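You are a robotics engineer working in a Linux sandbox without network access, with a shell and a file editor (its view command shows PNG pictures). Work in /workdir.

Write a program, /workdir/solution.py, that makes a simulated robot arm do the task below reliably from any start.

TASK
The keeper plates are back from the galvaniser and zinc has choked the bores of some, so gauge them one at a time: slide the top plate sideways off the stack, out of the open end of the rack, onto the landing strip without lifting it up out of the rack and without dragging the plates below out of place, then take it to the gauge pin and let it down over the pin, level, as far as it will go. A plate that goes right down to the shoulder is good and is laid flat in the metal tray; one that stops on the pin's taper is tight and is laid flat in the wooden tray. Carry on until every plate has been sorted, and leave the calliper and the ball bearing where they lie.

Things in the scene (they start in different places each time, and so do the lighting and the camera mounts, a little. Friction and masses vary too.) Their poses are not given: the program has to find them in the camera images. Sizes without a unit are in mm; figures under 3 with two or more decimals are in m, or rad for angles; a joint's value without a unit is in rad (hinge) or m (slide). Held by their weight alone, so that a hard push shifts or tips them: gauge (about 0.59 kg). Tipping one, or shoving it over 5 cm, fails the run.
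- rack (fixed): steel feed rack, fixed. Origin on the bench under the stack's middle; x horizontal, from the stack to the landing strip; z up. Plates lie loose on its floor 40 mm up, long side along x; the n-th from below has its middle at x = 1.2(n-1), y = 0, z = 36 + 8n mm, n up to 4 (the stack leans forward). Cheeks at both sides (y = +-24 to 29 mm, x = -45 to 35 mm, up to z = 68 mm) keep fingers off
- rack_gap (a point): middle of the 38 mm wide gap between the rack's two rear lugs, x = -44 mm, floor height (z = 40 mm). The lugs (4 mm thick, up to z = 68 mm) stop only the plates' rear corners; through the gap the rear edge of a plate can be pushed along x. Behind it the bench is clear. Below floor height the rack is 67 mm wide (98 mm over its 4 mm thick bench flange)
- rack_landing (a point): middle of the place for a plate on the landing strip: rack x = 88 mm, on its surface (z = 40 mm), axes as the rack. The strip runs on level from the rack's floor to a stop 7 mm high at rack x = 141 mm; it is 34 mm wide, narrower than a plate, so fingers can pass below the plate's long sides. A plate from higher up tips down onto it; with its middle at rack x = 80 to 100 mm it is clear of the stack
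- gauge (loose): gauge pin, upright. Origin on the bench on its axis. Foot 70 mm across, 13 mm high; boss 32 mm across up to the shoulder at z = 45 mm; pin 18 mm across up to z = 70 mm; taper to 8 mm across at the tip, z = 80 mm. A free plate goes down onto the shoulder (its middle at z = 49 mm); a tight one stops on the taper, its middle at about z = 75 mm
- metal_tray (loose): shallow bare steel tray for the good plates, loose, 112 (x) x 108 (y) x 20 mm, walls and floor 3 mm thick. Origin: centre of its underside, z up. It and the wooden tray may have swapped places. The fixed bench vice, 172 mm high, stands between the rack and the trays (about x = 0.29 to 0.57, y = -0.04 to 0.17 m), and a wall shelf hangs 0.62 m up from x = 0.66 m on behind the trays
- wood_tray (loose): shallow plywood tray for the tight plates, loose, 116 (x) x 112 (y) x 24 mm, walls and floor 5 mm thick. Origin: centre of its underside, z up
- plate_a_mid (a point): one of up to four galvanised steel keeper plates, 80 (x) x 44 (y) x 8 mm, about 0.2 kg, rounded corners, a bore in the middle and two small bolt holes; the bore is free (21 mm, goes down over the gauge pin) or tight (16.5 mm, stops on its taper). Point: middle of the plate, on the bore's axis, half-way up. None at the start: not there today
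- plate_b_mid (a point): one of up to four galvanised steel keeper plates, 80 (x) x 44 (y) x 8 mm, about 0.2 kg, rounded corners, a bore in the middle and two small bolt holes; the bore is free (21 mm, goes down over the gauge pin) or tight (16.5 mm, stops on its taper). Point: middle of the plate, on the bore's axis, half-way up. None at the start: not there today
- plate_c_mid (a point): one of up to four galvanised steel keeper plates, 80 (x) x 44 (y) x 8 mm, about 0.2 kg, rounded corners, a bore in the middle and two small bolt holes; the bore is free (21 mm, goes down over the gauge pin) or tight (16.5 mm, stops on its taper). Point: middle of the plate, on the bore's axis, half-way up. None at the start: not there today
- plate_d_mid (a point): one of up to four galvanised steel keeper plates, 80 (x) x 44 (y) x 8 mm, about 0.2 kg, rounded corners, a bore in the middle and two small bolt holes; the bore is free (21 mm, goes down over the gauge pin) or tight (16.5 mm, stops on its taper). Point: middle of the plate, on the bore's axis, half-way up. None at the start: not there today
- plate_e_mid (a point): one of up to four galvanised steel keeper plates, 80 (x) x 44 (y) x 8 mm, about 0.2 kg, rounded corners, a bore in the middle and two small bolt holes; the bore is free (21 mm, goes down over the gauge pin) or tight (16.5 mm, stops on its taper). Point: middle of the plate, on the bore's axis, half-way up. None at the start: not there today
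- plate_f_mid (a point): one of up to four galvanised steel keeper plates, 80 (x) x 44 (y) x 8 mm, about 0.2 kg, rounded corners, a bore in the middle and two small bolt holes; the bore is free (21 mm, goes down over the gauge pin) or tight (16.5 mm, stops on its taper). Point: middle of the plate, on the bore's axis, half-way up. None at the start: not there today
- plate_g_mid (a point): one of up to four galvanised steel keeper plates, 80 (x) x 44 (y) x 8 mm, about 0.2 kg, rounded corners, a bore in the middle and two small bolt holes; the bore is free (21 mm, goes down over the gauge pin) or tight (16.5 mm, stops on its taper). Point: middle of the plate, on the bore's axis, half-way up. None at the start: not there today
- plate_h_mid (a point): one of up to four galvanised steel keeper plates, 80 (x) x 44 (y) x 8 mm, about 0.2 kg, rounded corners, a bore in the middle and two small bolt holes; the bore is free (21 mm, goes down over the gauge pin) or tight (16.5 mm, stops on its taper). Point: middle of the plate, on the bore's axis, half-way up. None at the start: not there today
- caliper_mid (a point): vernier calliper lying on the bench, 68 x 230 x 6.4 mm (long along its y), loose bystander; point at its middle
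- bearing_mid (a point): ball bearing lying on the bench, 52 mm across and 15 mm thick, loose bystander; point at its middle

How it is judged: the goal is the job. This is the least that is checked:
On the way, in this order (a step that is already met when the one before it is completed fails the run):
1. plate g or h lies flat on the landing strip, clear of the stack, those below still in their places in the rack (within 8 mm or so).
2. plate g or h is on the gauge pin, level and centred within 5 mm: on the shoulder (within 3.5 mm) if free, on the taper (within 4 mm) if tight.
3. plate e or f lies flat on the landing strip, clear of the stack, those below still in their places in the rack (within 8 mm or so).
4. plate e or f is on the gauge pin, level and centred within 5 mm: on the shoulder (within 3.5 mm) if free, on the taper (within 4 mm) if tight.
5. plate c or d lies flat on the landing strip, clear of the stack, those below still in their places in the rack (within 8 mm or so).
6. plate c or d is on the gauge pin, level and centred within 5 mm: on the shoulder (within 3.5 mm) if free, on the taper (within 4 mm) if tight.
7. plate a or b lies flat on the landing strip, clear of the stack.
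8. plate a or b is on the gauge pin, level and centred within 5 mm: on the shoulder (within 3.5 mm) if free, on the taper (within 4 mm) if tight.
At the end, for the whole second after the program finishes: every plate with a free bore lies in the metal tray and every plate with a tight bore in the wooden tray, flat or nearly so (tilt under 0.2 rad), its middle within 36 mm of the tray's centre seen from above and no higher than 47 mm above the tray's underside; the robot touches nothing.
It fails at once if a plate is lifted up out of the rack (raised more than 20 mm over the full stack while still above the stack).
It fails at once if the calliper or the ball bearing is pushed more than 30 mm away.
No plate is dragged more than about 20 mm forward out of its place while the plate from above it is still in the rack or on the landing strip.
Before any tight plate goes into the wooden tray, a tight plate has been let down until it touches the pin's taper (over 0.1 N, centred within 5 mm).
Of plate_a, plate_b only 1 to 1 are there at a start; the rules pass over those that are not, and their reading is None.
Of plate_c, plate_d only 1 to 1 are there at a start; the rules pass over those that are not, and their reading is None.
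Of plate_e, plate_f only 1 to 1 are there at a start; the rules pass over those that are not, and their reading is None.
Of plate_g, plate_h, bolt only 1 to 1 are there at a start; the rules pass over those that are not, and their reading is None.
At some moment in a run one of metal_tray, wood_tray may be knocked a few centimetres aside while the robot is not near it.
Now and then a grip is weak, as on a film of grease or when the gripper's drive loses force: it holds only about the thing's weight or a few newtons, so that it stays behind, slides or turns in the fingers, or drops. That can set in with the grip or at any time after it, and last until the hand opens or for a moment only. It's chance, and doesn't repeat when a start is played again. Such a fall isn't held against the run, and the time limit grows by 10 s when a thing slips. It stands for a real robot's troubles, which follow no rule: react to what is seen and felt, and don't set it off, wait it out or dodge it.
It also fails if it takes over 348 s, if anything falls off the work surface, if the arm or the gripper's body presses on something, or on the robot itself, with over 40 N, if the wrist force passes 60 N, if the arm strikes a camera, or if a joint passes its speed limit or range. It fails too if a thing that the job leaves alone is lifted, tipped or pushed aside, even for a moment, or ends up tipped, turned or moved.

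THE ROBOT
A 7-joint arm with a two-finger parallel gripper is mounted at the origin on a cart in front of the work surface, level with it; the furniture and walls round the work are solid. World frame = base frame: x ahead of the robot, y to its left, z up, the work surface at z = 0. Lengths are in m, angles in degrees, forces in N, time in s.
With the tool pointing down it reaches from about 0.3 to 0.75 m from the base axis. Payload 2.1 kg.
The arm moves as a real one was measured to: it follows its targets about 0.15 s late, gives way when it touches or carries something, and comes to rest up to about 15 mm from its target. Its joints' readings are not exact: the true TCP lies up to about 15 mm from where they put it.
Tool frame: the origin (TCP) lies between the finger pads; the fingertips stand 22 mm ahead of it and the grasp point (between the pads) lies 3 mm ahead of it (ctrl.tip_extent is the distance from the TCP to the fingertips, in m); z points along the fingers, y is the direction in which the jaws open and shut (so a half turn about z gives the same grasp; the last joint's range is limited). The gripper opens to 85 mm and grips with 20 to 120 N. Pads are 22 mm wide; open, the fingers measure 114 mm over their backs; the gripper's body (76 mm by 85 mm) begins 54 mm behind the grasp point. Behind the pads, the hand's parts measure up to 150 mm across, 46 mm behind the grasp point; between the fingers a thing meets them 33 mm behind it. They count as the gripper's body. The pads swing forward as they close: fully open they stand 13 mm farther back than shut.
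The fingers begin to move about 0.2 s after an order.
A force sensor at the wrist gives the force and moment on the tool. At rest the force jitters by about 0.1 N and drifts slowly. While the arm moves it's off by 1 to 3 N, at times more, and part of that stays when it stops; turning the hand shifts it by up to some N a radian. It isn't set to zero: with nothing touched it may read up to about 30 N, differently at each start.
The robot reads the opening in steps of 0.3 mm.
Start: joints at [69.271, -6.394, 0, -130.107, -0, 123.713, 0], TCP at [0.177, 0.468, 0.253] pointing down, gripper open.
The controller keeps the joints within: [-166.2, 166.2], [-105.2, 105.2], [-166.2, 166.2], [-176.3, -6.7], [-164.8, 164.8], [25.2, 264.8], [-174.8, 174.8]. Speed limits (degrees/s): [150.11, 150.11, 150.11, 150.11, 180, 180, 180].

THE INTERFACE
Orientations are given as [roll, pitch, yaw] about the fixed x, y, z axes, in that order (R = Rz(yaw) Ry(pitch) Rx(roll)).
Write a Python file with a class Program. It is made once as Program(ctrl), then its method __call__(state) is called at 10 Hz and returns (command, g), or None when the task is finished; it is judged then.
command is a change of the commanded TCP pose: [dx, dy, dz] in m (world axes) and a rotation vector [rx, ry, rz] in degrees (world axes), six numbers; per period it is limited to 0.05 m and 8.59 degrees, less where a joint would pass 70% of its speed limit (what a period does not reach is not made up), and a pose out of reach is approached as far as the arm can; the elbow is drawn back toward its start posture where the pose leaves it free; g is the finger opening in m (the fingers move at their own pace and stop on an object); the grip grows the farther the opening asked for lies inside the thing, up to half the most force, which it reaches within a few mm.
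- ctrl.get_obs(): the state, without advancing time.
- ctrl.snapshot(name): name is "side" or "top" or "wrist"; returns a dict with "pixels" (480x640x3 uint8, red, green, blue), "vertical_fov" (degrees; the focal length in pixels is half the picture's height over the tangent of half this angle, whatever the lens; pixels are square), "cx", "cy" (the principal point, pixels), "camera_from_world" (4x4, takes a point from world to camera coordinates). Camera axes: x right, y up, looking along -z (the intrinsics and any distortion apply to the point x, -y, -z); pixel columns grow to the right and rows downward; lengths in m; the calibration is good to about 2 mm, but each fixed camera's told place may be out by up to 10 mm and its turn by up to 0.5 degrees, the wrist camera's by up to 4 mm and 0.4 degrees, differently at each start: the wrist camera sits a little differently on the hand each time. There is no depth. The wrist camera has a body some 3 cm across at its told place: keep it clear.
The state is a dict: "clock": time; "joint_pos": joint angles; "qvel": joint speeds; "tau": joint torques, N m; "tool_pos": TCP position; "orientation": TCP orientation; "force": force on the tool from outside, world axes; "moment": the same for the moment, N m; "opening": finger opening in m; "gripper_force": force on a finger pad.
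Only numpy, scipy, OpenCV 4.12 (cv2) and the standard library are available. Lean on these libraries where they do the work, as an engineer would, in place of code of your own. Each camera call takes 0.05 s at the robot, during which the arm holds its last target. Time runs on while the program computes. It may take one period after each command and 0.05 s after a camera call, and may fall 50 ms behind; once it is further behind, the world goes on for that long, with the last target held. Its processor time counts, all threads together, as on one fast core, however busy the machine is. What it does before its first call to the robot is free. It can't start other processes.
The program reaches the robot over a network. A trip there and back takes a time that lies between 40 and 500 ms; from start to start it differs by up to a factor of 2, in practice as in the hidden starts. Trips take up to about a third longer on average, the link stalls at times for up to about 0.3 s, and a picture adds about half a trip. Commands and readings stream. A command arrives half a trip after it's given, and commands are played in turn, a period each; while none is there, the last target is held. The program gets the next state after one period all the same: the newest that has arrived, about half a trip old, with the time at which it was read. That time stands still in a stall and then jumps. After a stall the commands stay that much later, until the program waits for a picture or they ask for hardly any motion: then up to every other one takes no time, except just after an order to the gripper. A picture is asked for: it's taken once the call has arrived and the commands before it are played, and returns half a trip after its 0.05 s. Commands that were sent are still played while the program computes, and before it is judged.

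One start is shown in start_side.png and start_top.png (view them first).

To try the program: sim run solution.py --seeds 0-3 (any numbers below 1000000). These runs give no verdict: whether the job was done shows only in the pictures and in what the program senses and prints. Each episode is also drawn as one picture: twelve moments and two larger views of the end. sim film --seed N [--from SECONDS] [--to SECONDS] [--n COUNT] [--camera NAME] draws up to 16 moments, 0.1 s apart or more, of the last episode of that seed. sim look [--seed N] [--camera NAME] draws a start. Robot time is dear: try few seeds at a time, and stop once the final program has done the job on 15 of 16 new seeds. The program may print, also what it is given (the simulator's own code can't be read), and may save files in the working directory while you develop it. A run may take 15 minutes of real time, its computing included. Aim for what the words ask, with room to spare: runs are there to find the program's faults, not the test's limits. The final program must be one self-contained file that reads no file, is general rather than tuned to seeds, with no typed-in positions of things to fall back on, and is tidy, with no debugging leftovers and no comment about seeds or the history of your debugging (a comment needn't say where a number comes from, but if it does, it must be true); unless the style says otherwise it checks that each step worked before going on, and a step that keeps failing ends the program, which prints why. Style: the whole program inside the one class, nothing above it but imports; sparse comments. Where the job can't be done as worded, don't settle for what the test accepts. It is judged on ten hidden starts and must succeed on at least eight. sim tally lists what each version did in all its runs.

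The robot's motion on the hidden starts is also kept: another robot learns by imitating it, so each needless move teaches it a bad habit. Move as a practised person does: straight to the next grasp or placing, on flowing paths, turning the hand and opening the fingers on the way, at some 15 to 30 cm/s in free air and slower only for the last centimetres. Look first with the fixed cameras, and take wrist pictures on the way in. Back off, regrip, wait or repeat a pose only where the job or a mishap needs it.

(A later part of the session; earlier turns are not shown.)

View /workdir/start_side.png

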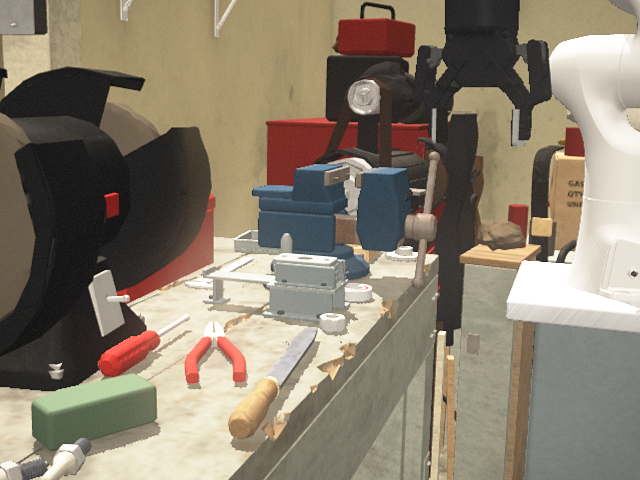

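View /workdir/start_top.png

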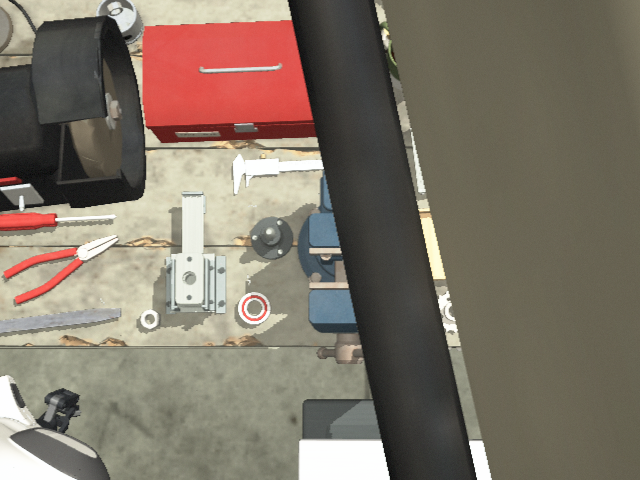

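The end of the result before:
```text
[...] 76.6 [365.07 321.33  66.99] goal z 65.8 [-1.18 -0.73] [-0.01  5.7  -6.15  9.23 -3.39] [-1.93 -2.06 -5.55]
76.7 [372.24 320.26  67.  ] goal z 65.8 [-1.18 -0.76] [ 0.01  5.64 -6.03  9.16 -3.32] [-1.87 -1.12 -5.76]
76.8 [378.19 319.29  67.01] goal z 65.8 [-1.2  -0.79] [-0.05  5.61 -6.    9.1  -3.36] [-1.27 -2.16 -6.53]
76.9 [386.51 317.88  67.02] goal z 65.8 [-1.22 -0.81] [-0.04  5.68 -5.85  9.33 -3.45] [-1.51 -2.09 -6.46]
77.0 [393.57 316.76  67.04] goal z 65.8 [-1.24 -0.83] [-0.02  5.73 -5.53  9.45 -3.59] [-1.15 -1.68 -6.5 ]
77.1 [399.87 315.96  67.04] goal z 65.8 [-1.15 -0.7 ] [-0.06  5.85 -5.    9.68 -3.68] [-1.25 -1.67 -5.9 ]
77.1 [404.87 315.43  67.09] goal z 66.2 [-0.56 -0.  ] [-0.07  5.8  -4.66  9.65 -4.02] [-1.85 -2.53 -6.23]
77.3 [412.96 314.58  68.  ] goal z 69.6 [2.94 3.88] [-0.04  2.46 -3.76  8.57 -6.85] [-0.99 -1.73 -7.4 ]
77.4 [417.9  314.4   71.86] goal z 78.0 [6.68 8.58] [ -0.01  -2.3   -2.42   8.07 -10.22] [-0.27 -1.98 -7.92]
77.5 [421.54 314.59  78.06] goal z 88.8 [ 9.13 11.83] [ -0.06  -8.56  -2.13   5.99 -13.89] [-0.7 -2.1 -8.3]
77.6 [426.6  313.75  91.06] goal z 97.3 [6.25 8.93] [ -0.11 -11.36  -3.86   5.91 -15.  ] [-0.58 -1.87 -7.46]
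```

```bash
cd /workdir; cp solution.py v1_solution.py; python3 - <<'E'
s=open('solution.py').read()
def sub(a,b,new):
    global s
    i=s.index(a); j=s.index(b,i) if b else len(s); s=s[:i]+new+s[j:]
sub("    DT = 0.1","    LINKS",'''    class Mishap(RuntimeError):
        """Something went wrong that another try may put right."""

    DT = 0.1
''')
sub("    JOINT_SPRING =","    def __init__",'''    JOINT_SPRING = np.array([110, 51.6, 85, 50.6, 36.1, 25.6, 13.1])
    JOINT_DAMPER = np.array([5.4, 8.6, 5.4, 6.7, 3.1, 1.8, 1.4])
    TOOL_SPRING = np.array([270, 272, 600, 1, 3.5, 9.8])
    TOOL_DAMPER = np.array([9, 13, 20, 1.2, 1.5, 1.2])
    FRICTION = np.array([.77, 1.14, .64, .89, .78, .88, .48])
    SAG = np.array([.07, 1.71, .02, -.65, -.12, .1, -.08])
    JOINT_INERTIA, TOOL_MASS, ELBOW_GAIN = .11, 3.4, .07

    FAST, BRISK, SLOW = .25, .14, .05
    GRIP, NARROW, WIDE = .032, .055, .064
    PLATE_WEIGHT = 2.2
    STRIP, TAPER, SHOULDER = .044, .0745, .049  # heights of a plate's middle
    PRESS = .007
    VICE_Y, OVER_VICE = (-.04, .17), .218
    # Length and width over the rim, height, floor thickness, yellower (1) or greyer (-1) than the bench.
    TRAYS = {"metal": (119, 115, 20, 3, -1), "wood": (116, 112, 24, 5, 1)}
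    BRIGHTNESS, YELLOWNESS = 0, 1

''')
sub("        self.state = None","    def __call__",'''        self.state = self.q = self.mount = self.idle_force = None
        self.opening = .085
        self.target = self.kinematics(self.START)[0]
        self.slide, self.last_dq, self.elbow = np.zeros(7), np.zeros(7), 0.0
        # Estimated from the wrist pictures: joint offsets (7), camera mount (6), rack x, y, yaw.
        self.calib = np.zeros(16)
        self.calib_info = self.information([.008, .006, .008, .006, .025, .008, .008]
                                           + [.0025] * 3 + [.003] * 3 + [.05, .05, .2])
        self.gauge = self.held = self.verdict = self.last_seen = None
        self.trays = {}
        self.stacked = 0
        self.laid = {kind: [] for kind in self.TRAYS}
        self.job = self.run()

''')
s=s.replace("+ J[2] * self.load\n","+ load\n").replace("\n        def follow(amount):","        load = J[2] * self.PLATE_WEIGHT * (self.held is not None)\n\n        def follow(amount):")
sub("    def move(self","    # ---- outlines",'''    def move(self, *legs, blend=.5, until=None):
        """Flow through legs of (pose, speed[, opening from there on]), braking early if until() or on a mishap."""
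        poses, times, orders = [self.planned()], [0.0], []
        for goal, speed, *opening in legs:
            change = goal - poses[-1]
            orders += [(times[-1] + blend / 2, g) for g in opening]
            times.append(times[-1] + max(np.linalg.norm(change[:3]) / speed, np.linalg.norm(change[3:]) / 1.1, 1e-3))
            poses.append(goal)
        delays, weights = np.linspace(0, blend, 21), np.hanning(23)[1:-1] / np.hanning(23).sum()
        t, end, trouble = 0.0, times[-1], None
        while t < end + blend - .3 * self.DT:
            trouble = trouble or self.trouble(t > 1)
            if trouble or until and until():
                end = min(end, t)
            t += self.DT
            while orders and orders[0][0] <= min(t, end + blend / 2):
                self.opening = orders.pop(0)[1]
            moments = np.minimum(t - delays, end)
            yield self.step(np.array([weights @ np.interp(moments, times, p) for p in np.transpose(poses)]))
        if trouble:
            raise self.Mishap(trouble)

    def trouble(self, feel):
        if self.held is not None:
            if not self.holding():
                self.held = None
                return "the plate slipped out of the fingers"
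            self.last_seen = self.measured()
        if feel and np.linalg.norm(self.state["force"] - self.idle_force) > 20:
            return "the hand ran into something"
        return None

    def route(self, goal):
        """Legs to a pose in free air: straight up from where the hand is, and over the vice if it is in the way."""
        here, (low, high) = self.planned(), self.VICE_Y
        crossing = min(here[1], goal[1]) < high and max(here[1], goal[1]) > low
        rise = self.OVER_VICE if crossing else min(goal[2], .112)
        legs = [(np.r_[here[:2], z, here[3:]], speed)
                for z, speed in ((min(here[2] + .025, rise), .1), (rise, self.FAST)) if z > here[2] + .005]
        for part in sorted((np.array([low, high + .03]) - here[1]) / (goal[1] - here[1] + 1e-9)):
            if crossing and .15 < part < 1:
                legs.append((self.beside(here + part * (goal - here), z=self.OVER_VICE), self.FAST))
        return legs + [(goal, self.FAST)]

    def wait(self, done, limit):
        goal = self.planned()
        for _ in range(round(limit / self.DT)):
            if done():
                return True
            yield self.step(goal)
        return done()

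    def let_down(self, *legs):
        """Follow legs that end a little below where the plate should come to rest; True if it is stopped."""
        unloaded, track = self.state["force"][2], []

        def support():
            return self.state["force"][2] - unloaded

        def stopped():
            return support() > 2.5 and self.measured()[2] > self.planned()[2] + .003

        def at_rest():
            now, z = self.state["clock"], self.measured()[2]
            track.append((now, z))
            earlier = [height for time, height in track if time < now - .15]
            return bool(earlier) and earlier[-1] - z < .0006 and (stopped() or z < self.planned()[2] + .002)

        yield from self.move(*legs, until=lambda: support() > 8)
        yield from self.wait(at_rest, 1.5)
        return stopped()

    def release(self, opening):
        self.held, self.opening = None, opening
        eased = self.planned()
        eased[2] = self.measured()[2]
        yield from self.move((eased, self.SLOW), blend=.2)
        if not (yield from self.wait(lambda: self.state["opening"] > opening - .004, 2)):
            raise RuntimeError("the fingers do not open")

    def holding(self):
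        return .039 < self.state["opening"] < .048

    def firm(self):
        return self.holding() and self.state["gripper_force"] > 15

''')
s=s.replace("    def rack_outline(self, strip_from=65):","    def rack_outline(self):").replace("(strip_from, s","(65, s")
s=s.replace("view = SimpleNamespace(layers=layers, yellowness=yellowness, told","view = SimpleNamespace(layers=layers, grey=grey, told")
sub("    def find_plate(self","",'''    @staticmethod
    def holes_seen(fit):
        return fit.hits[:40].reshape(2, 20).mean(1)

    def find_plate(self, view, around, span, turns):
        outline = self.plate_outline()
        guess = self.search(view, outline, around, span, np.radians(turns), .001)
        return self.locate(view, outline, guess, (.01, .01, .002, .01, .01, .2))

    def find_loose_plate(self, view):
        """A plate that is neither in the stack nor sorted, from pairs of dark spots that could be its bolt holes."""
        shade = np.log(view.grey + 20)
        spots = np.max([cv2.GaussianBlur(shade, (0, 0), 2 * s) - cv2.GaussianBlur(shade, (0, 0), s)
                        - 2.5 * s * np.hypot(*np.gradient(cv2.GaussianBlur(shade, (0, 0), s))) for s in (2.5, 4, 6)], 0)
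        rows, columns = np.nonzero((spots == cv2.dilate(spots, np.ones((9, 9)))) & (spots > .06))
        pixels = np.c_[columns, rows][np.argsort(-spots[rows, columns])[:50]]
        camera, eye, outline = self.camera_from_world(view), self.eye(view), self.plate_outline()
        rays = np.c_[(pixels - view.centre) / view.focal * [1, -1], -np.ones(len(pixels))] @ camera[:3, :3]
        rays /= -rays[:, 2:]
        known = [pose for poses in self.laid.values() for pose in poses]
        known += [self.beside(self.rack(), .0012 * n, z=self.STRIP + .008 * n) for n in range(self.stacked)]
        best, best_score = None, .5
        for a, b in combinations(rays, 2):
            depth = .06 / np.linalg.norm(a - b)
            guess = np.r_[eye + depth * (a + b) / 2 - [0, 0, .004], 0, 0, np.arctan2(*(a - b)[1::-1])]
            if not -.06 < guess[2] < .2 or self.match(view, camera @ self.matrix(guess), outline[:40], 2.5)[0].mean() < .6:
                continue
            fit = self.locate(view, outline, guess, (.02, .02, .03, .3, .3, .1), (8, 5, 3, 2, 2))
            new = all(np.linalg.norm((fit.x - pose)[:3] * [1, 1, 2]) > .009 for pose in known)
            if new and fit.x[2] > -.01 and self.holes_seen(fit).min() > .45 and fit.hits.mean() > best_score:
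                best, best_score = fit.x, fit.hits.mean()
        if best is not None and np.hypot(*best[3:5]) < .09:
            return self.locate(view, outline, self.beside(best, z=best[2]), (.01, .01, .01, .003, .003, .1)).x
        return best

    def check_hold(self, view):
        """Measure where the plate sits in the fingers; returns whether it is still where it was."""
        if self.trouble(False):
            raise self.Mishap("the plate slipped out of the fingers")
        camera, outline = self.camera_from_hand(self.calib) @ self.DOWN, self.plate_outline()[:68]

        def fit(guess, pitch):
            return self.fit(view, outline, lambda x: camera @ self.matrix(x), guess,
                            self.information([.005, .001, .005, .005, pitch, .01]), (10, 5, 2, 2))

        best = fit(self.held, .008)
        if self.holes_seen(best).min() < .45 or best.hits.mean() < .6:
            guesses = [np.array([0, 0, z, 0, pitch, 0]) for z in np.arange(-.02, .02, .006) for pitch in np.arange(-.6, .7, .2)]
            best = max([best] + [fit(guess, .1) for guess in guesses], key=lambda f: f.hits.sum() - 5 * (f is not best))
        if self.holes_seen(best).max() < .5 or best.hits.mean() < .4:
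            raise self.Mishap("the plate is not seen in the fingers")
        change, self.held = best.x - self.held, best.x
        return np.linalg.norm(change[:3]) < .005 and abs(change[4]) < .1

    def bore_looks_tight(self, view):
        T = self.camera_from_hand(self.calib) @ self.DOWN @ self.matrix(self.held)
        tight, free = (self.match(view, T, self.ring(0, 0, 4, radius, 0, n=40), 2)[0].sum() for radius in (8.25, 10.5))
        return tight > free

    # ---- the job

    def run(self):
        self.q, self.idle_force = np.radians(self.state["joint_pos"]), np.array(self.state["force"])
        yield from self.survey()
        while self.stacked:
            plate = yield from self.slide_off()
            yield from self.sort(plate)
            print(f"Plate {self.stacked + 1} lies in the {self.verdict} tray")
        yield from self.move(*self.route(self.beside(self.planned(), z=.12)))

    def side(self, beyond_vice):
        return np.array([.52, self.VICE_Y[0] - .06, 0, 0, 0, 0] if beyond_vice else [.47, self.VICE_Y[1] + .14, 0, 0, 0, 0])

    def find_trays(self, view, needed):
        return {kind: self.find_tray(view, kind, self.side(True), (.16, .07), needed) for kind in self.TRAYS}

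    def survey(self):
        """Find things from above, then measure the rack and count the plates from close by."""
        view, outline = self.look("top"), self.stack_outline(4)
        rack = self.search(view, outline, self.side(False), .15, np.radians(np.arange(-28, 29, 4)), .0015)
        rack = self.search(view, outline, rack, .01, np.radians([-2, 0, 2]), .0015)
        self.gauge, self.trays = self.find_gauge(view, self.side(False), .15), self.find_trays(view, .6)
        if self.gauge is None:
            raise RuntimeError("the gauge is not seen from above")
        self.calibrate_mount(self.look("wrist"))

        for ahead in (-.02, .01, .04):
            yield from self.move((self.beside(rack, ahead, z=.155), self.FAST), blend=.6)
            view = self.look("wrist")
            self.calib[13:] = self.search(view, outline, rack, .03, np.radians([-3, 0, 3]), .001)[[0, 1, 5]]
            fits = {count: self.fit_rack(view, self.stack_outline(count), (8, 5, 3, 2)) for count in (3, 4)}
            self.stacked = max(fits, key=lambda count: fits[count].hits.sum())
            fit = fits[self.stacked]
            if fit.hits.mean() > .5 and self.holes_seen(fit).min() > .45:
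                break
        else:
            raise RuntimeError("the rack is not seen in the wrist picture")
        self.calib, self.calib_info = fit.x, fit.info
        for thing in (self.gauge, *self.trays.values()):
            if thing is not None:
                thing[:2] += self.rack()[:2] - rack[:2]

    def slide_off(self):
        """Push the top plate from behind with the shut fingers; returns its pose on the landing strip."""
        rack = self.rack()
        height = self.STRIP + .008 * (self.stacked - 1) - .0012 + self.tip(0)
        for _ in range(3):
            legs = self.route(self.beside(rack, -.061, z=.125))
            if len(legs) == 1:
                legs = [(legs[0][0], .08, 0.0)]
            elif len(legs) > 2:
                legs[-2] += (0.0,)
            else:
                legs[-1] = (legs[-1][0], self.BRISK, 0.0)
            try:
                yield from self.move(*legs,
                                     (self.beside(rack, -.061, z=height + .014), self.BRISK),
                                     (self.beside(rack, -.061, z=height), self.SLOW),
                                     (self.beside(rack, -.044, z=height), .04),
                                     (self.beside(rack, .041, z=height), .07),
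                                     (self.beside(rack, .046, z=height + .016), .1),
                                     (self.beside(rack, .084, z=.105), .1, self.WIDE))
            except self.Mishap as why:
                print(f"Pushing again: {why}")
                yield from self.move((self.beside(self.measured(), -.01, z=.125), .1))
                continue
            view = self.look("wrist")
            landed = self.find_plate(view, self.beside(rack, .088, z=self.STRIP), (.025, .015), range(-12, 13, 4))
            if self.holes_seen(landed).min() > .45 and abs(landed.x[2] - self.STRIP) < .004:
                self.stacked -= 1
                self.check_stack(view)
                return self.beside(landed.x, z=self.STRIP)
            print("Pushing again: no plate lies flat on the landing strip")
        raise RuntimeError("the top plate does not come off the stack")

    def check_stack(self, view):
        if self.stacked:
            place = self.beside(self.rack(), .0012 * (self.stacked - 1), z=self.STRIP + .008 * (self.stacked - 1))
            top = self.find_plate(view, place, (.016, .004), (0,))
            if self.holes_seen(top).min() > .6 and np.linalg.norm((top.x - place)[:2]) > .012:
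                raise RuntimeError("the plate below was dragged out of its place")

    def sort(self, plate):
        self.verdict, self.last_seen = None, plate
        for _ in range(7):
            try:
                if plate is None:
                    plate = yield from self.recover()
                    if self.lies_in_its_tray(plate):
                        break
                yield from self.pick(plate)
                if self.verdict is None:
                    yield from self.gauge_plate()
                plate = yield from self.lay()
                break
            except self.Mishap as why:
                print(f"Trying again: {why}")
                plate = None
        else:
            raise RuntimeError("the same plate keeps going wrong")
        self.laid[self.verdict].append(plate)

    def carrying(self, plate, z):
        """Hand pose that holds the plate level at the given place and height."""
        held = np.r_[self.held[:3], 0, np.clip(self.held[4], -.4, .4), self.held[5]]
        return self.pose(self.matrix(self.beside(plate, z=z)) @ np.linalg.inv(self.matrix(held)))

    def held_plate(self):
        return self.pose(self.matrix(self.measured()) @ self.matrix(self.held))

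    def over(self, plate, height):
        return self.pose(self.matrix(plate) @ self.matrix([0, 0, height, 0, 0, 0]))

    def pick(self, plate):
        """Grip the plate's long sides with the fingertips flush with its underside."""
        depth = self.tip(.044) - .004
        self.last_seen = plate
        yield from self.move((self.over(plate, depth + .015), self.BRISK), (self.over(plate, depth), self.SLOW),
                             blend=.4, until=lambda: np.linalg.norm(self.state["force"] - self.idle_force) > 12)
        self.opening = self.GRIP
        if not (yield from self.wait(self.firm, 2)):
            raise self.Mishap("the fingers have no firm hold of the plate")
        self.held = np.array([0, 0, -depth, 0, 0, 0])

    def gauge_plate(self):
        """Let the plate down over the pin; where it stops decides its tray."""
        here = self.planned()
        away = [(self.beside(here, .004, z=here[2] + .008), self.SLOW), (self.beside(here, .006, z=.112), .2)]
        vantage = self.beside(self.beside(self.gauge, turn=-.4), 0, .055, .12)
        on_strip = np.linalg.norm(here[:2] - self.beside(self.rack(), .088)[:2]) < .015
        yield from self.move(*(away + [(vantage, .2)] if on_strip else self.route(vantage)))
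        view = self.look("wrist")
        if not self.check_hold(view):
            raise self.Mishap("the plate has shifted in the fingers")
        gauge = self.find_gauge(view, self.gauge, .03)
        if gauge is None:
            raise self.Mishap("the gauge is not seen")
        self.gauge = gauge

        # Turned this far, the hand's wide knuckles stay clear of the vice.
        place = self.beside(gauge, turn=-1.05)
        legs = [(self.carrying(place, .102), self.BRISK), (self.carrying(place, .086), self.SLOW)]
        for level in (self.TAPER, self.SHOULDER) if self.bore_looks_tight(view) else (self.SHOULDER,):
            stopped = yield from self.let_down(*legs, (self.carrying(place, level - self.PRESS), .035))
            legs, kept = [], True
            if not stopped or abs(self.held_plate()[2] - level) > .003:
                kept = self.check_hold(self.look("wrist"))
            height = self.held_plate()[2]
            for kind, stop in (("wood", self.TAPER), ("metal", self.SHOULDER)):
                if abs(height - stop) < .0035:
                    self.verdict = kind
                    if not (kept and stopped and self.firm()):
                        raise self.Mishap("the plate has shifted in the fingers")
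                    return
        raise self.Mishap("the plate sits neither on the taper nor on the shoulder")

    def lay(self):
        """Lay the plate in the middle of its tray, on those already there; returns its pose."""
        kind = self.verdict
        for _ in range(3):
            if self.trays[kind] is None:
                yield from self.move(*self.route(self.beside(self.side(True), 0, .13, self.OVER_VICE)))
                self.trays = self.find_trays(self.look("wrist"), .4)
            if self.trays[kind] is None:
                continue
            yield from self.move(*self.route(self.beside(self.trays[kind], .015, z=.165)))
            view = self.look("wrist")
            kept = self.check_hold(view)
            tray = self.find_tray(view, kind, self.trays[kind], .07, .4)
            if tray is not None:
                self.laid[kind] = [pose + np.r_[(tray - self.trays[kind])[:2], 0, 0, 0, 0] for pose in self.laid[kind]]
            self.trays[kind] = tray
            if tray is None:
                continue
            rest = self.TRAYS[kind][3] / 1e3 + .004 + .008 * len(self.laid[kind])
            stopped = yield from self.let_down((self.carrying(tray, .11), .2), (self.carrying(tray, rest + .02), .2),
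                                               (self.carrying(tray, rest - self.PRESS), .045))
            plate = self.held_plate()
            # A plate that has slid up the pads is still this high when the fingertips touch down.
            recessed = max(0, self.held[2] + self.tip(.044) - .004)
            if plate[2] - rest - recessed < .012:
                sure = kept and stopped and self.holding() and abs(plate[2] - rest) < .004
                self.last_seen = plate
                yield from self.release(self.NARROW)
                if not sure:
                    raise self.Mishap("the plate may not lie as it should")
                return plate
        raise RuntimeError(f"the plate cannot be laid in the {kind} tray")

    def lies_in_its_tray(self, plate):
        tray = self.trays.get(self.verdict)
        return (tray is not None and np.linalg.norm((plate - tray)[:2]) < .033
                and np.hypot(*plate[3:5]) < .15 and plate[2] < .044)

    def recover(self):
        """Put a badly held plate back on the strip or look for a fallen one; leaves the open hand over it."""
        if self.held is not None and self.holding():
            place = self.beside(self.rack(), .092)
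            yield from self.move(*self.route(self.carrying(place, .11)))
            yield from self.let_down((self.carrying(place, .085), .1), (self.carrying(place, self.STRIP - self.PRESS), .04))
            self.last_seen = place
        yield from self.release(self.WIDE if self.planned()[1] > self.VICE_Y[1] or self.planned()[2] > .1 else self.NARROW)

        here, fell = self.planned(), self.beside(self.last_seen, turn=-self.last_seen[5])
        by_vice = self.VICE_Y[0] - .01 < fell[1] < self.VICE_Y[1] + .02
        vantages = [self.beside(np.r_[fell[:5], here[5]], z=self.OVER_VICE if by_vice else max(here[2], .125)),
                    self.beside(fell, .04, z=.23), self.beside(self.side(fell[1] < .05), .03, z=.23),
                    self.beside(self.side(fell[1] >= .05), .03, z=.23)]
        for vantage in vantages:
            yield from self.move(*self.route(vantage))
            view = self.look("wrist")
            plate = self.find_loose_plate(view)
            if plate is not None:
                break
        else:
            raise RuntimeError("the fallen plate is nowhere to be seen")
        if self.lies_in_its_tray(plate):
            return plate

        # Of the two grasps, take the one that keeps the camera away from the vice.
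        if np.cos(plate[5] - (-.85 if plate[1] > .08 else .6)) < 0:
            plate = self.pose(self.matrix(plate) @ np.diag([-1, -1, 1, 1]))
        self.opening = self.NARROW
        above = self.over(plate, max(.06, .125 - plate[2]))
        if np.linalg.norm(self.twist(self.matrix(above), self.matrix(self.planned())) * [1, 1, 1, .1, .1, .1]) < .02:
            return plate
        yield from self.move(*self.route(above))
        sigmas = (.01, .01, .01, .003, .003, .1) if np.hypot(*plate[3:5]) < .03 else (.01, .01, .01, .1, .1, .1)
        fit = self.locate(self.look("wrist"), self.plate_outline(), plate, sigmas, (10, 5, 3, 2))
        return fit.x if self.holes_seen(fit).min() > .45 else plate
''')
s=s.replace("from types import","from itertools import combinations\nfrom types import")
open('solution.py','w').write(s)
E
cat > t_off.py <<'E'
import pickle,cv2,glob,time,numpy as np,sys
from solution import Program
np.set_printoptions(precision=1,suppress=True,linewidth=200)
class C:
    def snapshot(s,n): return s.p['shot']
    def get_obs(s): return s.p['st']
def load(f):
    L,P=pickle.load(open(f,'rb'));c=C();g=Program(c);c.p=P[1];g.look('wrist');g.calib=P[3]['calib']
    def view(i): c.p=P[i];return g.look(P[i]['name'])
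    return g,P,view
S=[1e3,1e3,1e3,57.3,57.3,57.3]
if __name__=='__main__':
  for f in sorted(glob.glob('log/r_*')):
    g,P,view=load(f);print(f)
    for i in range(3,len(P)):
        if P[i]['name']!='wrist': continue
        v=view(i);t=time.process_time()
        if g.holding():
            g.held=np.array([0,0,-.016,0,0,0]);k=g.check_hold(v);T=g.camera_from_hand(g.calib)@g.DOWN@g.matrix(g.held)
            print(i,k,g.held*S,[int(g.match(v,T,g.ring(0,0,4,r,0,n=40),2)[0].sum()) for r in (8.25,10.5)],'%.2f'%(time.process_time()-t))
        else:
            g.stacked=4-(i-3)//3-1;p=g.find_loose_plate(v);print(i,'loose',p if p is None else p*S,'%.2f'%(time.process_time()-t))
E
OMP_NUM_THREADS=1 python3 t_off.py
```

```text
log/r_132508.pkl
3 loose [ 453.9  317.6   43.9   -0.    -0.  -180.1] 0.23
4 True [ -1.4  -0.1 -16.7  -0.   -0.    0. ] [3, 40] 0.00
5 True [ -1.5   0.  -16.7  -0.   -0.    0. ] [0, 39] 0.00
7 loose [607.  -82.7   7.8   0.   -0.  179.7] 0.22
log/r_138948.pkl
3 loose [471.5 341.3  44.   -0.   -0.    4.7] 0.22
4 True [ -2.8  -0.2 -16.8  -0.   -0.1  -0.1] [38, 0] 0.00
5 True [ -3.   -0.1 -16.6  -0.   -0.1  -0.1] [38, 0] 0.00
6 loose [471.  341.   44.4  -0.   -0.    5.5] 0.22
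7 True [ -1.6  -0.2 -16.7  -0.   -0.1   0. ] [4, 38] 0.00
8 True [ -1.5  -0.1 -17.   -0.   -0.2   0.1] [5, 38] 0.00
10 loose [472.9 -95.3   7.8  -0.    0.    0.6] 0.20
log/r_142619.pkl
3 loose None 0.19
4 True [ -1.8  -0.2 -16.8  -0.   -0.2  -0.1] [2, 38] 0.00
5 True [ -2.   -0.1 -16.6   0.   -0.   -0.2] [1, 39] 0.00
6 loose [471.9 307.1  43.1   0.    0.  172.1] 0.24
7 True [ -0.8  -0.2 -16.9  -0.   -0.1   0.1] [37, 0] 0.00
8 True [ -0.8  -0.1 -16.9  -0.   -0.1   0.1] [35, 0] 0.00
9 loose None 0.24
10 True [ -0.9  -0.1 -17.   -0.   -0.1   0.1] [2, 38] 0.00
11 True [ -0.9  -0.1 -17.   -0.   -0.    0.1] [0, 39] 0.00
12 loose [475.6 306.   43.5   0.    0.  172.2] 0.21
13 True [ -0.8  -0.1 -16.5  -0.   -0.1   0. ] [37, 0] 0.00
14 True [ -0.7  -0.1 -16.8  -0.   -0.2  -0. ] [37, 0] 0.00
16 loose [468.5 -76.   17.5   0.   -0.  174.8] 0.33
log/r_145918.pkl
3 loose [459.6 310.   43.6  -0.    0.  173.3] 0.22
4 True [ -1.8  -0.  -17.    0.   -0.1  -0. ] [3, 34] 0.00
5 True [ -1.8   0.1 -17.    0.   -0.2  -0. ] [3, 36] 0.00
6 loose [459.3 309.4  43.1   0.   -0.   -7.2] 0.24
7 True [ -0.9   0.  -17.1   0.   -0.2  -0. ] [34, 1] 0.00
8 True [ -1.    0.1 -17.   -0.   -0.1  -0. ] [36, 3] 0.00
9 loose [458.5 309.5  43.4   0.   -0.   -6.8] 0.26
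10 True [ -1.2   0.  -17.2   0.   -0.1  -0. ] [35, 1] 0.00
11 True [ -1.3   0.1 -17.1   0.   -0.1  -0. ] [36, 2] 0.00
12 loose [463.1 308.8  43.3   0.   -0.   -7.1] 0.25
13 True [ -1.1  -0.  -16.3   0.   -0.2  -0. ] [35, 1] 0.00
14 False [-0.6  0.3 -7.5 -0.  -0.2 -0.2] [34, 0] 0.00
16 False [-0.6  0.3 -7.4 -0.  -0.2 -0.2] [36, 1] 0.00
```

```bash
cd /workdir; python3 - <<'E'
s=open('solution.py').read()
i=s.index("            legs = self.route(self.beside(rack, -.061");j=s.index("                                     (self.beside(rack, -.061, z=height + .014)")
s=s[:i]+'''            *legs, (behind, speed) = self.route(self.beside(rack, -.061, z=.125))
            try:
                yield from self.move(*legs, (behind, speed if len(legs) > 2 else .09, 0.0),
'''+s[j:]
open('solution.py','w').write(s)
s=open('devtail.py').read()
i=s.index("    def survey");s=s[:i]+'''    def survey(s):
        yield from super().survey()
        s.say('key',abs(int(s.P[0]['shot']['camera_from_world'][0,3]*1e6)),'n',s.stacked,s.calib[[1,3,4,5]]*1e3,[int(f[1].sum()) for f in s.P[-1]['fits']],[k for k in s.trays if s.trays[k] is not None],'gauge',s.gauge[:2]*1e3)
    def slide_off(s):
        k=len(s.L);count=s.stacked;r=yield from super().slide_off()
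        Ri=np.linalg.inv(s.matrix(s.rack()));m=np.array([(Ri@[*l[2][:3],1])[:3]*1e3 for l in s.L[k:]]);h=40+8*count+22
        m=m[(m[:,2]<h+8)&(abs(m[:,1])<10)&(m[:,0]>-53)&(m[:,0]<0)]
        f=lambda p:(Ri@[*p[:3],1])[:2]*1e3
        s.note='push y %.1f..%.1f z %.1f..%.1f'%(m[:,1].min(),m[:,1].max(),m[:,2].min()-h,m[:,2].max()-h)+' land %s'%f(r)+(' top dx %.1f'%(f(s.P[-1]['fits'][-1][2])[0]-1.2*(count-2)) if count>1 else '')
        return r
    def let_down(s,*a):
        r=yield from super().let_down(*a);F=max(l[0]['force'][2] for l in s.L[-8:])-s.L[-15][0]['force'][2]
        s.note+=' |%s %.1f (%.1f %.1f) %.0fN h%s'%('T' if r else 'F',s.held_plate()[2]*1e3,*(s.measured()-s.planned())[:2]*1e3,F,[int(100*f[1].mean()) for f in s.P[-1]['fits'][-2:]])
        return r
    def recover(s):
        s.say(s.note);s.note='  recover pic %d'%len(s.P);r=yield from super().recover();s.say('found',r*[1e3,1e3,1e3,57.3,57.3,57.3]);return r
    def sort(s,p):
        s.t0=None;yield from super().sort(p);s.say(s.note,s.verdict)
    def pick(s,p):
        yield from super().pick(p)
        if DROP and s.t0 is None: s.t0=len(s.L)+int(DROP[s.stacked]*10)
'''
s=s.replace("        if r is None:\n","        if r is not None and DROP and getattr(s,'t0',None) and s.t0<=len(s.L)<s.t0+2 and s.held is not None: r=(r[0],.05)\n        if r is None:\n")
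open('devtail.py','w').write(s)
E
cat > mk.sh <<'E'
(echo "DROP=${1:-0};CRASH=${2:-0}"; cat solution.py devtail.py) > dev.py
E
cat > go.sh <<'E'
sim run dev.py --seeds $1 | grep -v -e "lies in the" -e "printed:" -e "drawn" | sed 's/(forces smoothed.*limit)//'
E
mkdir -p old; mv log/r_* old/; sh mk.sh; sh go.sh 3-6
```

```text
seed 3: stopped at 48.04 s: the force at the wrist passed 60 N (48.04 s, 1.14 s of it while the program computed)
  peaks : {'wrist_N': 60.22, 'joint_speed': 0.5}
      2.8 key 132508 n 4 [ 4.3 -4.1 36.7 -1.7] [123, 163] ['metal', 'wood'] gauge [445.5 205.4]
     18.4 push y -0.3..1.5 z -4.9..-4.7 land [85.  -1.5] top dx 1.3 |T 48.0 (1.2 -0.4) 12N h[67, 68] |T 6.7 (1.7 -0.9) 6N h[75, 78] metal
     35.1 push y 0.4..1.2 z -4.5..-4.3 land [84.  -1.9] top dx 1.1 |T 73.3 (0.4 -0.5) 9N h[73, 69] |T 8.4 (2.0 -1.3) 15N h[75, 78] wood
    Trying again: the plate slipped out of the fingers
     44.2 push y 0.3..1.1 z -4.4..-4.2 land [83.7 -1.8] top dx 1.1
     47.2 found [370.  321.7  49.7   7.5 -13.4  -1.2]
seed 4: ran (72.33 s, 1.12 s of it while the program computed)
  peaks : {'wrist_N': 12.51, 'joint_speed': 0.44}
      2.9 key 138924 n 4 [ 1.8 -2.7 27.2 -8.4] [106, 163] ['metal', 'wood'] gauge [499.  203.1]
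     18.1 push y -0.0..0.4 z -5.2..-4.2 land [83.5 -0.3] top dx 0.5 |T 49.3 (1.1 0.2) 9N h[76, 61] |T 7.5 (2.4 -1.4) 22N h[83, 78] metal
     34.9 push y -0.6..0.5 z -4.5..-4.3 land [83.7 -1.4] top dx 0.3 |T 74.6 (-0.2 0.7) 9N h[77, 60] |T 10.9 (1.3 -1.4) 9N h[76, 72] wood
     51.9 push y -1.4..0.9 z -4.6..-4.5 land [83.  -1.7] top dx 0.5 |T 74.5 (-0.2 0.8) 7N h[69, 60] |T 18.5 (1.4 -1.1) 9N h[76, 71] wood
     69.5 push y -1.6..0.9 z -5.2..-4.5 land [93.  -2.3] |T 49.3 (1.2 -0.0) 8N h[77, 62] |T 15.6 (2.7 -1.3) 11N h[75, 78] metal
seed 5: ran (56.75 s, 0.88 s of it while the program computed)
  peaks : {'wrist_N': 14.22, 'joint_speed': 0.48}
      3.0 key 137328 n 3 [ 2.3 -2.9 21.9 -7. ] [177, 114] ['metal', 'wood'] gauge [441.4 204.5]
     18.6 push y 0.1..1.1 z -5.0..-4.6 land [83.7 -1.5] top dx -0.2 |T 48.4 (1.0 0.1) 7N h[77, 65] |T 7.7 (1.9 -1.1) 5N h[76, 72] metal
     36.6 push y -1.1..1.1 z -4.6..-4.5 land [82.7 -1.9] top dx -0.0 |T 48.8 (1.0 0.2) 6N h[70, 63] |T 15.0 (1.3 -0.6) 6N h[76, 69] metal
     53.7 push y -1.3..1.0 z -4.7..-4.5 land [92.8 -2.6] |T 73.8 (-0.4 0.9) 8N h[80, 65] |T 9.8 (2.2 -1.3) 14N h[77, 72] wood
seed 6: ran (88.15 s, 1.5 s of it while the program computed)
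  peaks : {'wrist_N': 11.46, 'joint_speed': 0.46}
      3.0 key 107114 n 4 [ 2.8 -3.5 23.3 -8.4] [135, 197] [] gauge [540.2 209.5]
     19.6 push y -0.1..1.1 z -4.9..-4.7 land [87.  -1.1] top dx 0.2 |T 49.0 (-0.1 1.4) 5N h[77, 64] |T 7.5 (1.7 -1.3) 8N h[75, 77] metal
     36.7 push y 0.2..1.1 z -4.6..-4.4 land [83.4 -0. ] top dx 0.3 |T 74.2 (-0.4 1.2) 8N h[80, 65] |T 8.7 (1.9 -1.5) 10N h[75, 72] wood
     54.7 push y -0.4..0.8 z -4.5..-4.3 land [82.6 -1. ] top dx -0.0 |T 49.0 (0.7 1.0) 8N h[79, 65] |T 15.4 (2.1 -1.1) 7N h[80, 77] metal
    Trying again: the hand ran into something
     71.0 push y -0.4..1.2 z -4.7..-4.4 land [91.6 -2.5] |T 74.3 (-0.5 1.3) 8N h[80, 66]
     78.1 found [477.5 313.6  46.1  -5.4   1.4  -3.3]
     85.4   recover pic 16 |T 43.7 (2.1 0.2) 5N h[75, 71] |T 20.6 (2.9 -1.6) 11N h[76, 74] wood
4 run
```

```bash
cd /workdir; ls log; python3 trk.py 107114 68.6 72.2 4 2; python3 show.py 107114 13 14 15; sim film --seed 6 --from 69 --to 79 --n 12 --camera wrist;  sim film --seed 3 --from 41 --to 48 --n 16 --camera wrist
```

```text
a.npy
p1.pkl
p2_10711.pkl
p2_13732.pkl
r_107114.pkl
r_137328.pkl
r_138924.pkl
x.npy
x2.npy
z.npy
68.7 [491.6 -48.7 203.9] [-1.3 -2.1  2.   0.3 -0.3  0.3] [-2.6  4.4 -1.1] 32 42.0 64
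68.9 [485.7 -79.2 175.6] [ -2.4 -11.8 -12.5   0.1   0.1   1.7] [-1.   6.9 -0.8] 32 42.0 64
69.5 [483.9 -88.8 165.2] [ 0.3 -0.2 -2.5  0.   0.  -0.1] [-2.   6.  -1.4] 32 42.0 64
69.7 [483.7 -89.  164.6] [-0.1 -1.  -2.3  0.1  0.1 -0.2] [-1.3  6.  -1. ] 32 42.0 64
69.9 [479.3 -89.3 151.7] [-1.6 -0.9 -0.9  0.2 -0.  -0.2] [-1.7  6.2 -0.6] 32 42.0 64
70.2 [471.5 -89.8 117.1] [-0.9 -0.3 -0.2  0.1 -0.4 -0.2] [-1.8  4.7 -0.5] 32 42.0 64
70.3 [469.9 -90.   78.1] [-0.6 -0.6  1.5 -0.1 -0.2 -0.2] [-2.4  5.5 -0.6] 32 42.0 64
70.5 [469.9 -90.   51.3] [-0.3 -1.  -3.1 -0.2  0.1 -0.2] [-2.2  5.1 -2.9] 32 42.0 64
70.8 [469.9 -90.   40.3] [ 1.9 -1.5 -2.3 -0.2  0.1 -0.2] [-1.8  5.5 -1.6] 32 42.0 64
70.9 [469.9 -90.   31.5] [ 1.6 -1.3  1.1 -0.1  0.  -0.2] [-9.4  5.4 20.9] 32 42.0 68
71.2 [469.9 -90.   26.3] [ 1.8 -1.4  6.3  0.  -0.  -0.3] [-4.8  5.2  9.1] 32 42.0 66
71.3 [469.9 -90.   25.7] [ 1.8 -1.4  6.9  0.1 -0.  -0.3] [-4.8  4.9  9.3] 32 42.0 66
71.5 [469.9 -90.   27.7] [ 1.7 -1.4  5.2 -0.  -0.  -0.1] [-1.1  5.4 -1.3] 32 42.0 65
71.8 [469.9 -90.   42.1] [ 1.4 -0.3 -1.1 -0.2  0.1  0. ] [-1.9  5.2 -3.6] 32 42.0 64
71.9 [469.9 -90.   76.9] [ 3.4  1.9 -1.4 -0.1  0.   0.1] [-1.3  5.7 -3. ] 32 42.0 64
72.1 [469.9 -90.  125.7] [ 1.3  0.4  1.2  0.  -0.2  0. ] [-2.   6.2 -1.1] 32 42.0 64
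picture: /workdir/pics/part_1_6.png
picture: /workdir/pics/part_2_3.png
```

View /workdir/pics/part_2_3.png

```bash
cd /workdir; python3 trk.py 107114 70.3 71.3 4 1; python3 trk.py 138924 16.8 18.3 4 1
```

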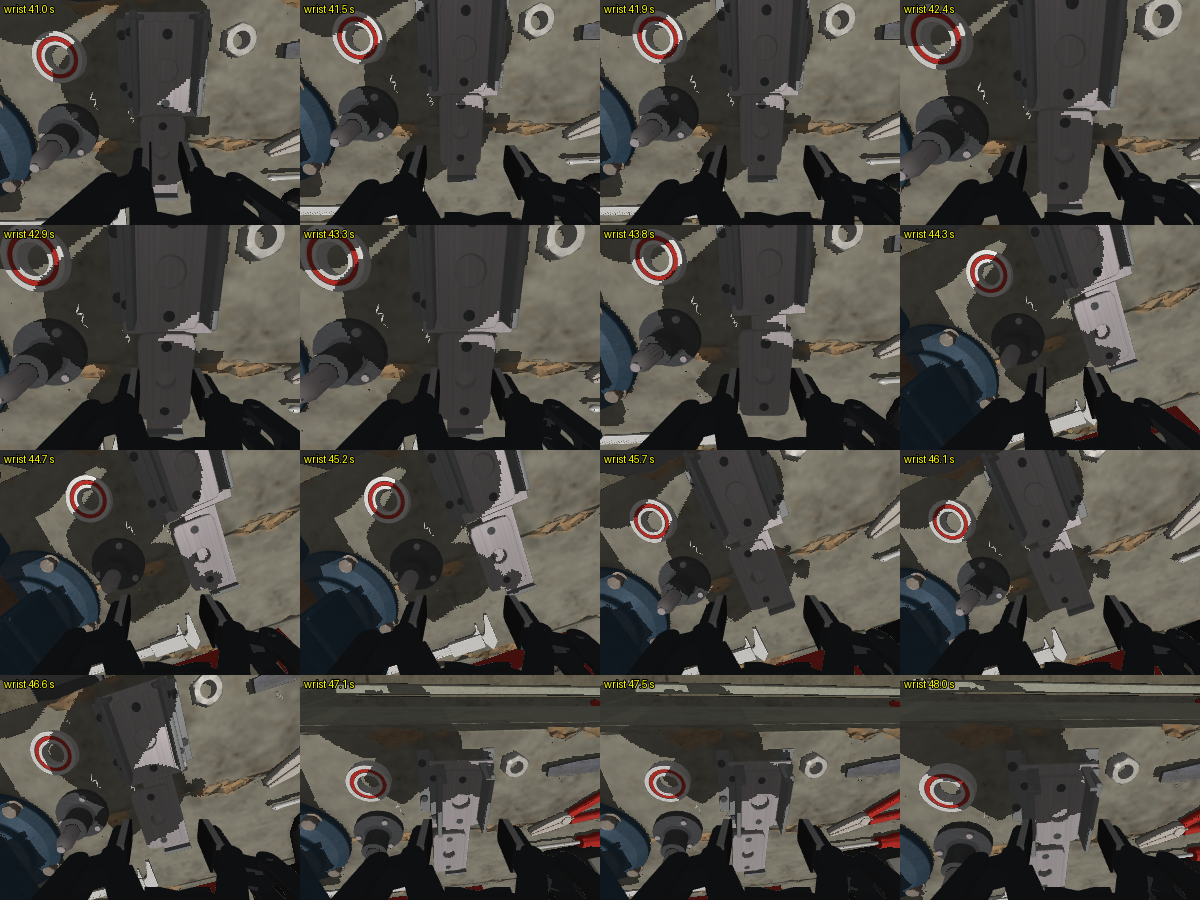

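```text
70.3 [469.9 -90.   78.1] [-0.6 -0.6  1.5 -0.1 -0.2 -0.2] [-2.4  5.5 -0.6] 32 42.0 64
70.4 [469.9 -90.   62.1] [-1.2 -0.7 -1.9 -0.2 -0.1 -0.2] [-2.9  5.1 -3.1] 32 42.0 64
70.5 [469.9 -90.   51.3] [-0.3 -1.  -3.1 -0.2  0.1 -0.2] [-2.2  5.1 -2.9] 32 42.0 64
70.6 [469.9 -90.   44.9] [ 1.3 -1.3 -2.7 -0.2  0.1 -0.2] [-2.1  5.4 -2.2] 32 42.0 64
70.8 [469.9 -90.   40.3] [ 1.9 -1.5 -2.3 -0.2  0.1 -0.2] [-1.8  5.5 -1.6] 32 42.0 64
70.8 [469.9 -90.   35.8] [ 1.7 -1.4 -0.4 -0.1  0.1 -0.2] [-1.8  5.7 -1.3] 32 42.0 64
70.9 [469.9 -90.   31.5] [ 1.6 -1.3  1.1 -0.1  0.  -0.2] [-9.4  5.4 20.9] 32 42.0 68
71.0 [469.9 -90.   28.1] [ 1.9 -1.4  4.6 -0.  -0.  -0.2] [-3.9  5.5  6.9] 32 42.0 66
71.2 [469.9 -90.   26.3] [ 1.8 -1.4  6.3  0.  -0.  -0.3] [-4.8  5.2  9.1] 32 42.0 66
71.2 [469.9 -90.   25.8] [ 1.8 -1.4  6.8  0.1 -0.  -0.3] [-4.9  5.  10.2] 32 42.0 67
16.9 [475.8 -81.6  46.8] [-0.6 -0.8  4.6 -0.2 -0.1 -0.2] [-6.3  1.6 -4.2] 32 42.0 62
17.0 [475.8 -81.6  38.4] [ 1.  -1.2  1.5 -0.3 -0.  -0.2] [-5.5  0.3 -4. ] 32 42.0 62
17.1 [475.8 -81.6  33.2] [ 2.2 -1.5 -0.  -0.3  0.  -0.2] [-5.1  0.8 -3.5] 32 42.0 62
17.2 [475.8 -81.6  28.7] [ 2.2 -1.5  0.7 -0.2  0.  -0.2] [-5.9  0.7 -3.4] 32 42.0 62
17.3 [475.8 -81.6  24.3] [ 1.9 -1.4  2.2 -0.2  0.  -0.2] [-5.7  0.3 -3.1] 32 42.0 62
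17.4 [475.8 -81.6  20.3] [ 1.9 -1.3  3.5 -0.1 -0.  -0.2] [-13.8   1.6  18.9] 32 42.0 75
17.5 [475.8 -81.6  17.7] [ 2.5 -1.4  6.2 -0.1 -0.1 -0.2] [-8.   0.8  6.5] 32 42.0 67
17.6 [475.8 -81.6  16.6] [ 2.4 -1.4  7.3 -0.  -0.1 -0.3] [-9.   0.9  8.5] 55 42.0 68
17.7 [475.8 -81.6  16.4] [ 2.5 -1.4  7.5  0.  -0.2 -0.3] [-8.8  0.3  8.8] 55 42.0 68
17.8 [475.8 -81.6  16.4] [ 2.5 -1.4  7.5  0.  -0.2 -0.3] [-9.3  0.3  9.8] 55 42.0 69
17.9 [475.8 -81.6  16.4] [ 2.5 -1.4  7.5  0.1 -0.2 -0.3] [-9.4  0.2  9.5] 55 42.0 69
18.0 [475.8 -81.6  17.2] [ 2.  -1.1  6.3  0.  -0.1 -0.2] [-5.2  0.5 -1.6] 55 48.1 0
18.1 [475.8 -81.6  21.3] [ 0.1 -0.3  1.1 -0.   0.1 -0. ] [-5.6  0.6 -1.5] 55 54.9 0
18.2 [475.8 -81.6  23.8] [-0.8 -0.  -1.8 -0.1  0.2  0. ] [-5.6  0.6 -1.7] 55 54.9 0
18.3 [475.8 -81.6  23.9] [-0.5 -0.1 -1.4 -0.1  0.2  0.1] [-5.5  0.6 -2.2] 55 54.9 0
```

```bash
cd /workdir; python3 - <<'E'
s=open('solution.py').read()
def sub(a,b,new):
    global s
    i=s.index(a); j=s.index(b,i) if b else len(s); s=s[:i]+new+s[j:]
def rep(a,b):
    global s
    assert s.count(a)==1,a
    s=s.replace(a,b)
sub("    def find_loose_plate","    def check_hold",'''    @staticmethod
    def dark_spots(view):
        clear, du, dv = cv2.split(view.layers[0])
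        scale, (y, x) = np.hypot(du, dv) + .6 * clear, np.mgrid[-16:17, -16:17]
        r, scores = np.hypot(x, y) + 1e-9, []
        for radius in (4.5, 6, 7.5, 9.5, 12):
            band = np.exp(-(r - radius) ** 2 / 2)
            scores.append(sum(cv2.filter2D(slope / scale, -1, band * axis / r / band.sum()) for slope, axis in ((du, x), (dv, y))))
        score = np.max(scores, 0)
        rows, columns = np.nonzero((score == cv2.dilate(score, np.ones((9, 9)))) & (score > .25))
        return np.c_[columns, rows][np.argsort(-score[rows, columns])[:40]]

    def fit_loose(self, view, guess):
        """Fit a plate lying anywhere: level, unless a tilt suits the picture clearly better."""
        outline = self.plate_outline(eye=np.linalg.solve(self.matrix(guess), [*self.eye(view), 1]))
        level, tilted = (self.locate(view, outline, self.beside(guess, z=guess[2]), (.02, .02, .03, tilt, tilt, .1), (8, 5, 3, 2, 2))
                         for tilt in (.003, .2))
        return tilted if tilted.hits.mean() > level.hits.mean() + .1 else level

    def find_loose_plate(self, view):
        """A plate that is neither in the stack nor sorted, from pairs of dark spots that could be its bolt holes."""
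        pixels, camera, eye = self.dark_spots(view), self.camera_from_world(view), self.eye(view)
        rays = np.c_[(pixels - view.centre) / view.focal * [1, -1], -np.ones(len(pixels))] @ camera[:3, :3]
        rays /= -rays[:, 2:]
        holes, best, best_score = self.plate_outline()[:40], None, .6
        for a, b in combinations(rays, 2):
            depth = .06 / np.linalg.norm(a - b)
            guess = np.r_[eye + depth * (a + b) / 2 - [0, 0, .004], 0, 0, np.arctan2(*(a - b)[1::-1])]
            if -.08 < guess[2] < .2 and self.match(view, camera @ self.matrix(guess), holes, 2.5)[0].mean() > .6:
                fit = self.fit_loose(view, guess)
                if fit.hits.mean() > best_score and self.holes_seen(fit).min() > .45 and self.is_astray(fit.x):
                    best, best_score = fit.x, fit.hits.mean()
        return best

    def is_astray(self, plate):
        in_stack = self.stacked and np.linalg.norm((plate - self.rack())[:2]) < .025
        laid = any(np.linalg.norm((plate - pose)[:2]) < .012 and plate[2] < pose[2] + .004
                   for poses in self.laid.values() for pose in poses)
        return plate[2] > -.006 and not in_stack and not laid

''')
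sub("    def plate_outline","    def rack_outline",'''    def plate_outline(self, x=0.0, z=0.0, eye=(0, 0)):
        """A plate with its middle at x, z, seen from the given point; the first 40 rows are its bolt holes."""
        holes = [self.ring(x + s * 30, 0, z + 4, 4, -1, n=20) for s in (-1, 1)]
        sides = [self.line((x - 28, s * 21.8, h), (x + 28, s * 21.8, h), step=4)
                 for s in (-1, 1) for h in [z - 3.5 if s * eye[1] > .022 else z + 4]]
        ends = [self.line((x + s * 39.7, -14, h), (x + s * 39.7, 14, h), step=5)
                for s in (-1, 1) for h in [z - 3.5 if s * eye[0] > .04 else z + 4]]
        return np.vstack(holes + sides + ends)

''')
rep("layers=layers, grey=grey,","layers=layers,")
rep('''        if feel and np.linalg.norm(self.state["force"] - self.idle_force) > 20:
            return "the hand ran into something"
        return None
''','''        self.strain = self.strain + 1 if feel and np.linalg.norm(self.state["force"] - self.idle_force) > 20 else 0
        return "the hand ran into something" if self.strain > 1 else None
''')
rep("        self.stacked = 0\n","        self.stacked = self.strain = 0\n")
rep("    FAST, BRISK, SLOW = .25, .14, .05","    FAST, BRISK, SLOW, GENTLE = .25, .14, .05, .025")
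rep('''(self.carrying(tray, .11), .2), (self.carrying(tray, rest + .02), .2),
                                               (self.carrying(tray, rest - self.PRESS), .045))''','''(self.carrying(tray, .11), .2), (self.carrying(tray, rest + .032), .2),
                                               (self.carrying(tray, rest + .009), .08),
                                               (self.carrying(tray, rest - self.PRESS), self.GENTLE))''')
rep('''(self.carrying(place, level - self.PRESS), .035))''','''(self.carrying(place, level + .006), .04),
                                               (self.carrying(place, level - self.PRESS), self.GENTLE))''')
rep('''(self.carrying(place, .085), .1), (self.carrying(place, self.STRIP - self.PRESS), .04))''','''(self.carrying(place, .085), .1), (self.carrying(place, self.STRIP - self.PRESS), .035))''')
sub("    def over(self","    def gauge_plate",'''    def pick(self, plate, speed):
        """Grip the plate's long sides with the fingertips flush with its underside."""
        depth = self.tip(.044) - .004 - .022 * abs(np.sin(plate[3]))
        grasp = self.beside(plate, z=max(plate[2] + depth, self.tip(.044) + .0005))
        self.last_seen = plate
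        yield from self.move((self.beside(grasp, z=grasp[2] + .015), speed), (grasp, speed / 3),
                             blend=.4, until=lambda: np.linalg.norm(self.state["force"] - self.idle_force) > 12)
        self.opening = self.GRIP
        if not (yield from self.wait(self.firm, 2)):
            raise self.Mishap("the fingers have no firm hold of the plate")
        self.held = np.array([0, 0, plate[2] - self.measured()[2], 0, plate[4], 0])

''')
rep('''        for _ in range(7):
            try:
                if plate is None:''','''        for attempt in range(7):
            try:
                if attempt:''')
rep("yield from self.pick(plate)","yield from self.pick(plate, .07 if attempt else self.BRISK)")
rep('''                print(f"Trying again: {why}")
                plate = None
''','''                print(f"Trying again: {why}")
''')
sub("        self.opening = self.NARROW\n        above",None,'''        self.opening = self.NARROW if plate[1] < .08 else self.WIDE - .004
        above = self.beside(plate, z=max(plate[2] + .06, .125))
        if np.linalg.norm((above - self.planned()) * [1, 1, .5, 0, 0, .05]) < .025:
            return plate
        yield from self.move(*self.route(above))
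        fit = self.fit_loose(self.look("wrist"), plate)
        return fit.x if self.holes_seen(fit).min() > .45 and fit.hits.mean() > .6 else plate
''')
open('solution.py','w').write(s)
s=open('devtail.py').read()
s=s.replace("57.3,57.3,57.3]);return r\n    def sort","57.3,57.3,57.3]);s.dump();return r\n    def sort").replace("def pick(s,p):","def pick(s,*p):").replace("super().pick(p)","super().pick(*p)")
open('devtail.py','w').write(s)
E
cat > t_loose.py <<'E'
from t_off import *
for f in sorted(glob.glob('log/r_*')+glob.glob('old/r_*')):
    g,P,view=load(f);o=[];g.stacked=1
    for i in range(3,len(P)):
        if P[i]['name']!='wrist': continue
        v=view(i);t=time.process_time()
        if not g.holding():
            p=g.find_loose_plate(v);o.append('None' if p is None else '%s %.2f'%((p*S)[2:5],g.fit_loose(v,p).hits.mean()))
    print(f[4:],*o,'%.2f'%(time.process_time()-t))
E
OMP_NUM_THREADS=1 python3 t_loose.py
```

```text
r_107114.pkl [43.5 -0.  -0. ] 0.86 [43.3 -0.  -0. ] 0.91 [43.9 -0.   0. ] 0.94 [43.9 -0.   0. ] 0.88 [43.9  0.  -0. ] 0.87 [ 9.9  0.1 -4.1] 0.92 0.31
r_137328.pkl [44.2 -0.  -0. ] 0.88 [44.1 -0.  -0. ] 0.85 [44.4 -0.  -0. ] 0.82 [10.1 -0.  -0. ] 0.82 0.37
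r_138924.pkl [44.5  0.  -0. ] 0.81 [44.1 -0.  -0. ] 0.90 [44.6  0.  -0. ] 0.88 [44.9 -0.   0. ] 0.90 [14.3 -0.   0. ] 0.78 0.27
r_132508.pkl [43.9  0.   0. ] 0.85 [ 7.8 -0.   0. ] 0.78 0.22
r_138948.pkl [44. -0. -0.] 0.83 [43.9 -0.  -0. ] 0.94 [ 7.7 -0.   0. ] 0.74 0.24
r_142619.pkl [43.6 -0.  -0. ] 0.92 [43.2 -0.  -0. ] 0.87 [43.5 -0.  -0. ] 0.96 [43.5 -0.  -0. ] 0.90 [13.9 -0.   0. ] 0.79 0.31
r_145918.pkl [43.6  0.  -0. ] 0.85 [43.2  0.  -0. ] 0.87 [43.4  0.  -0. ] 0.91 [43.3  0.  -0. ] 0.92 0.00
```

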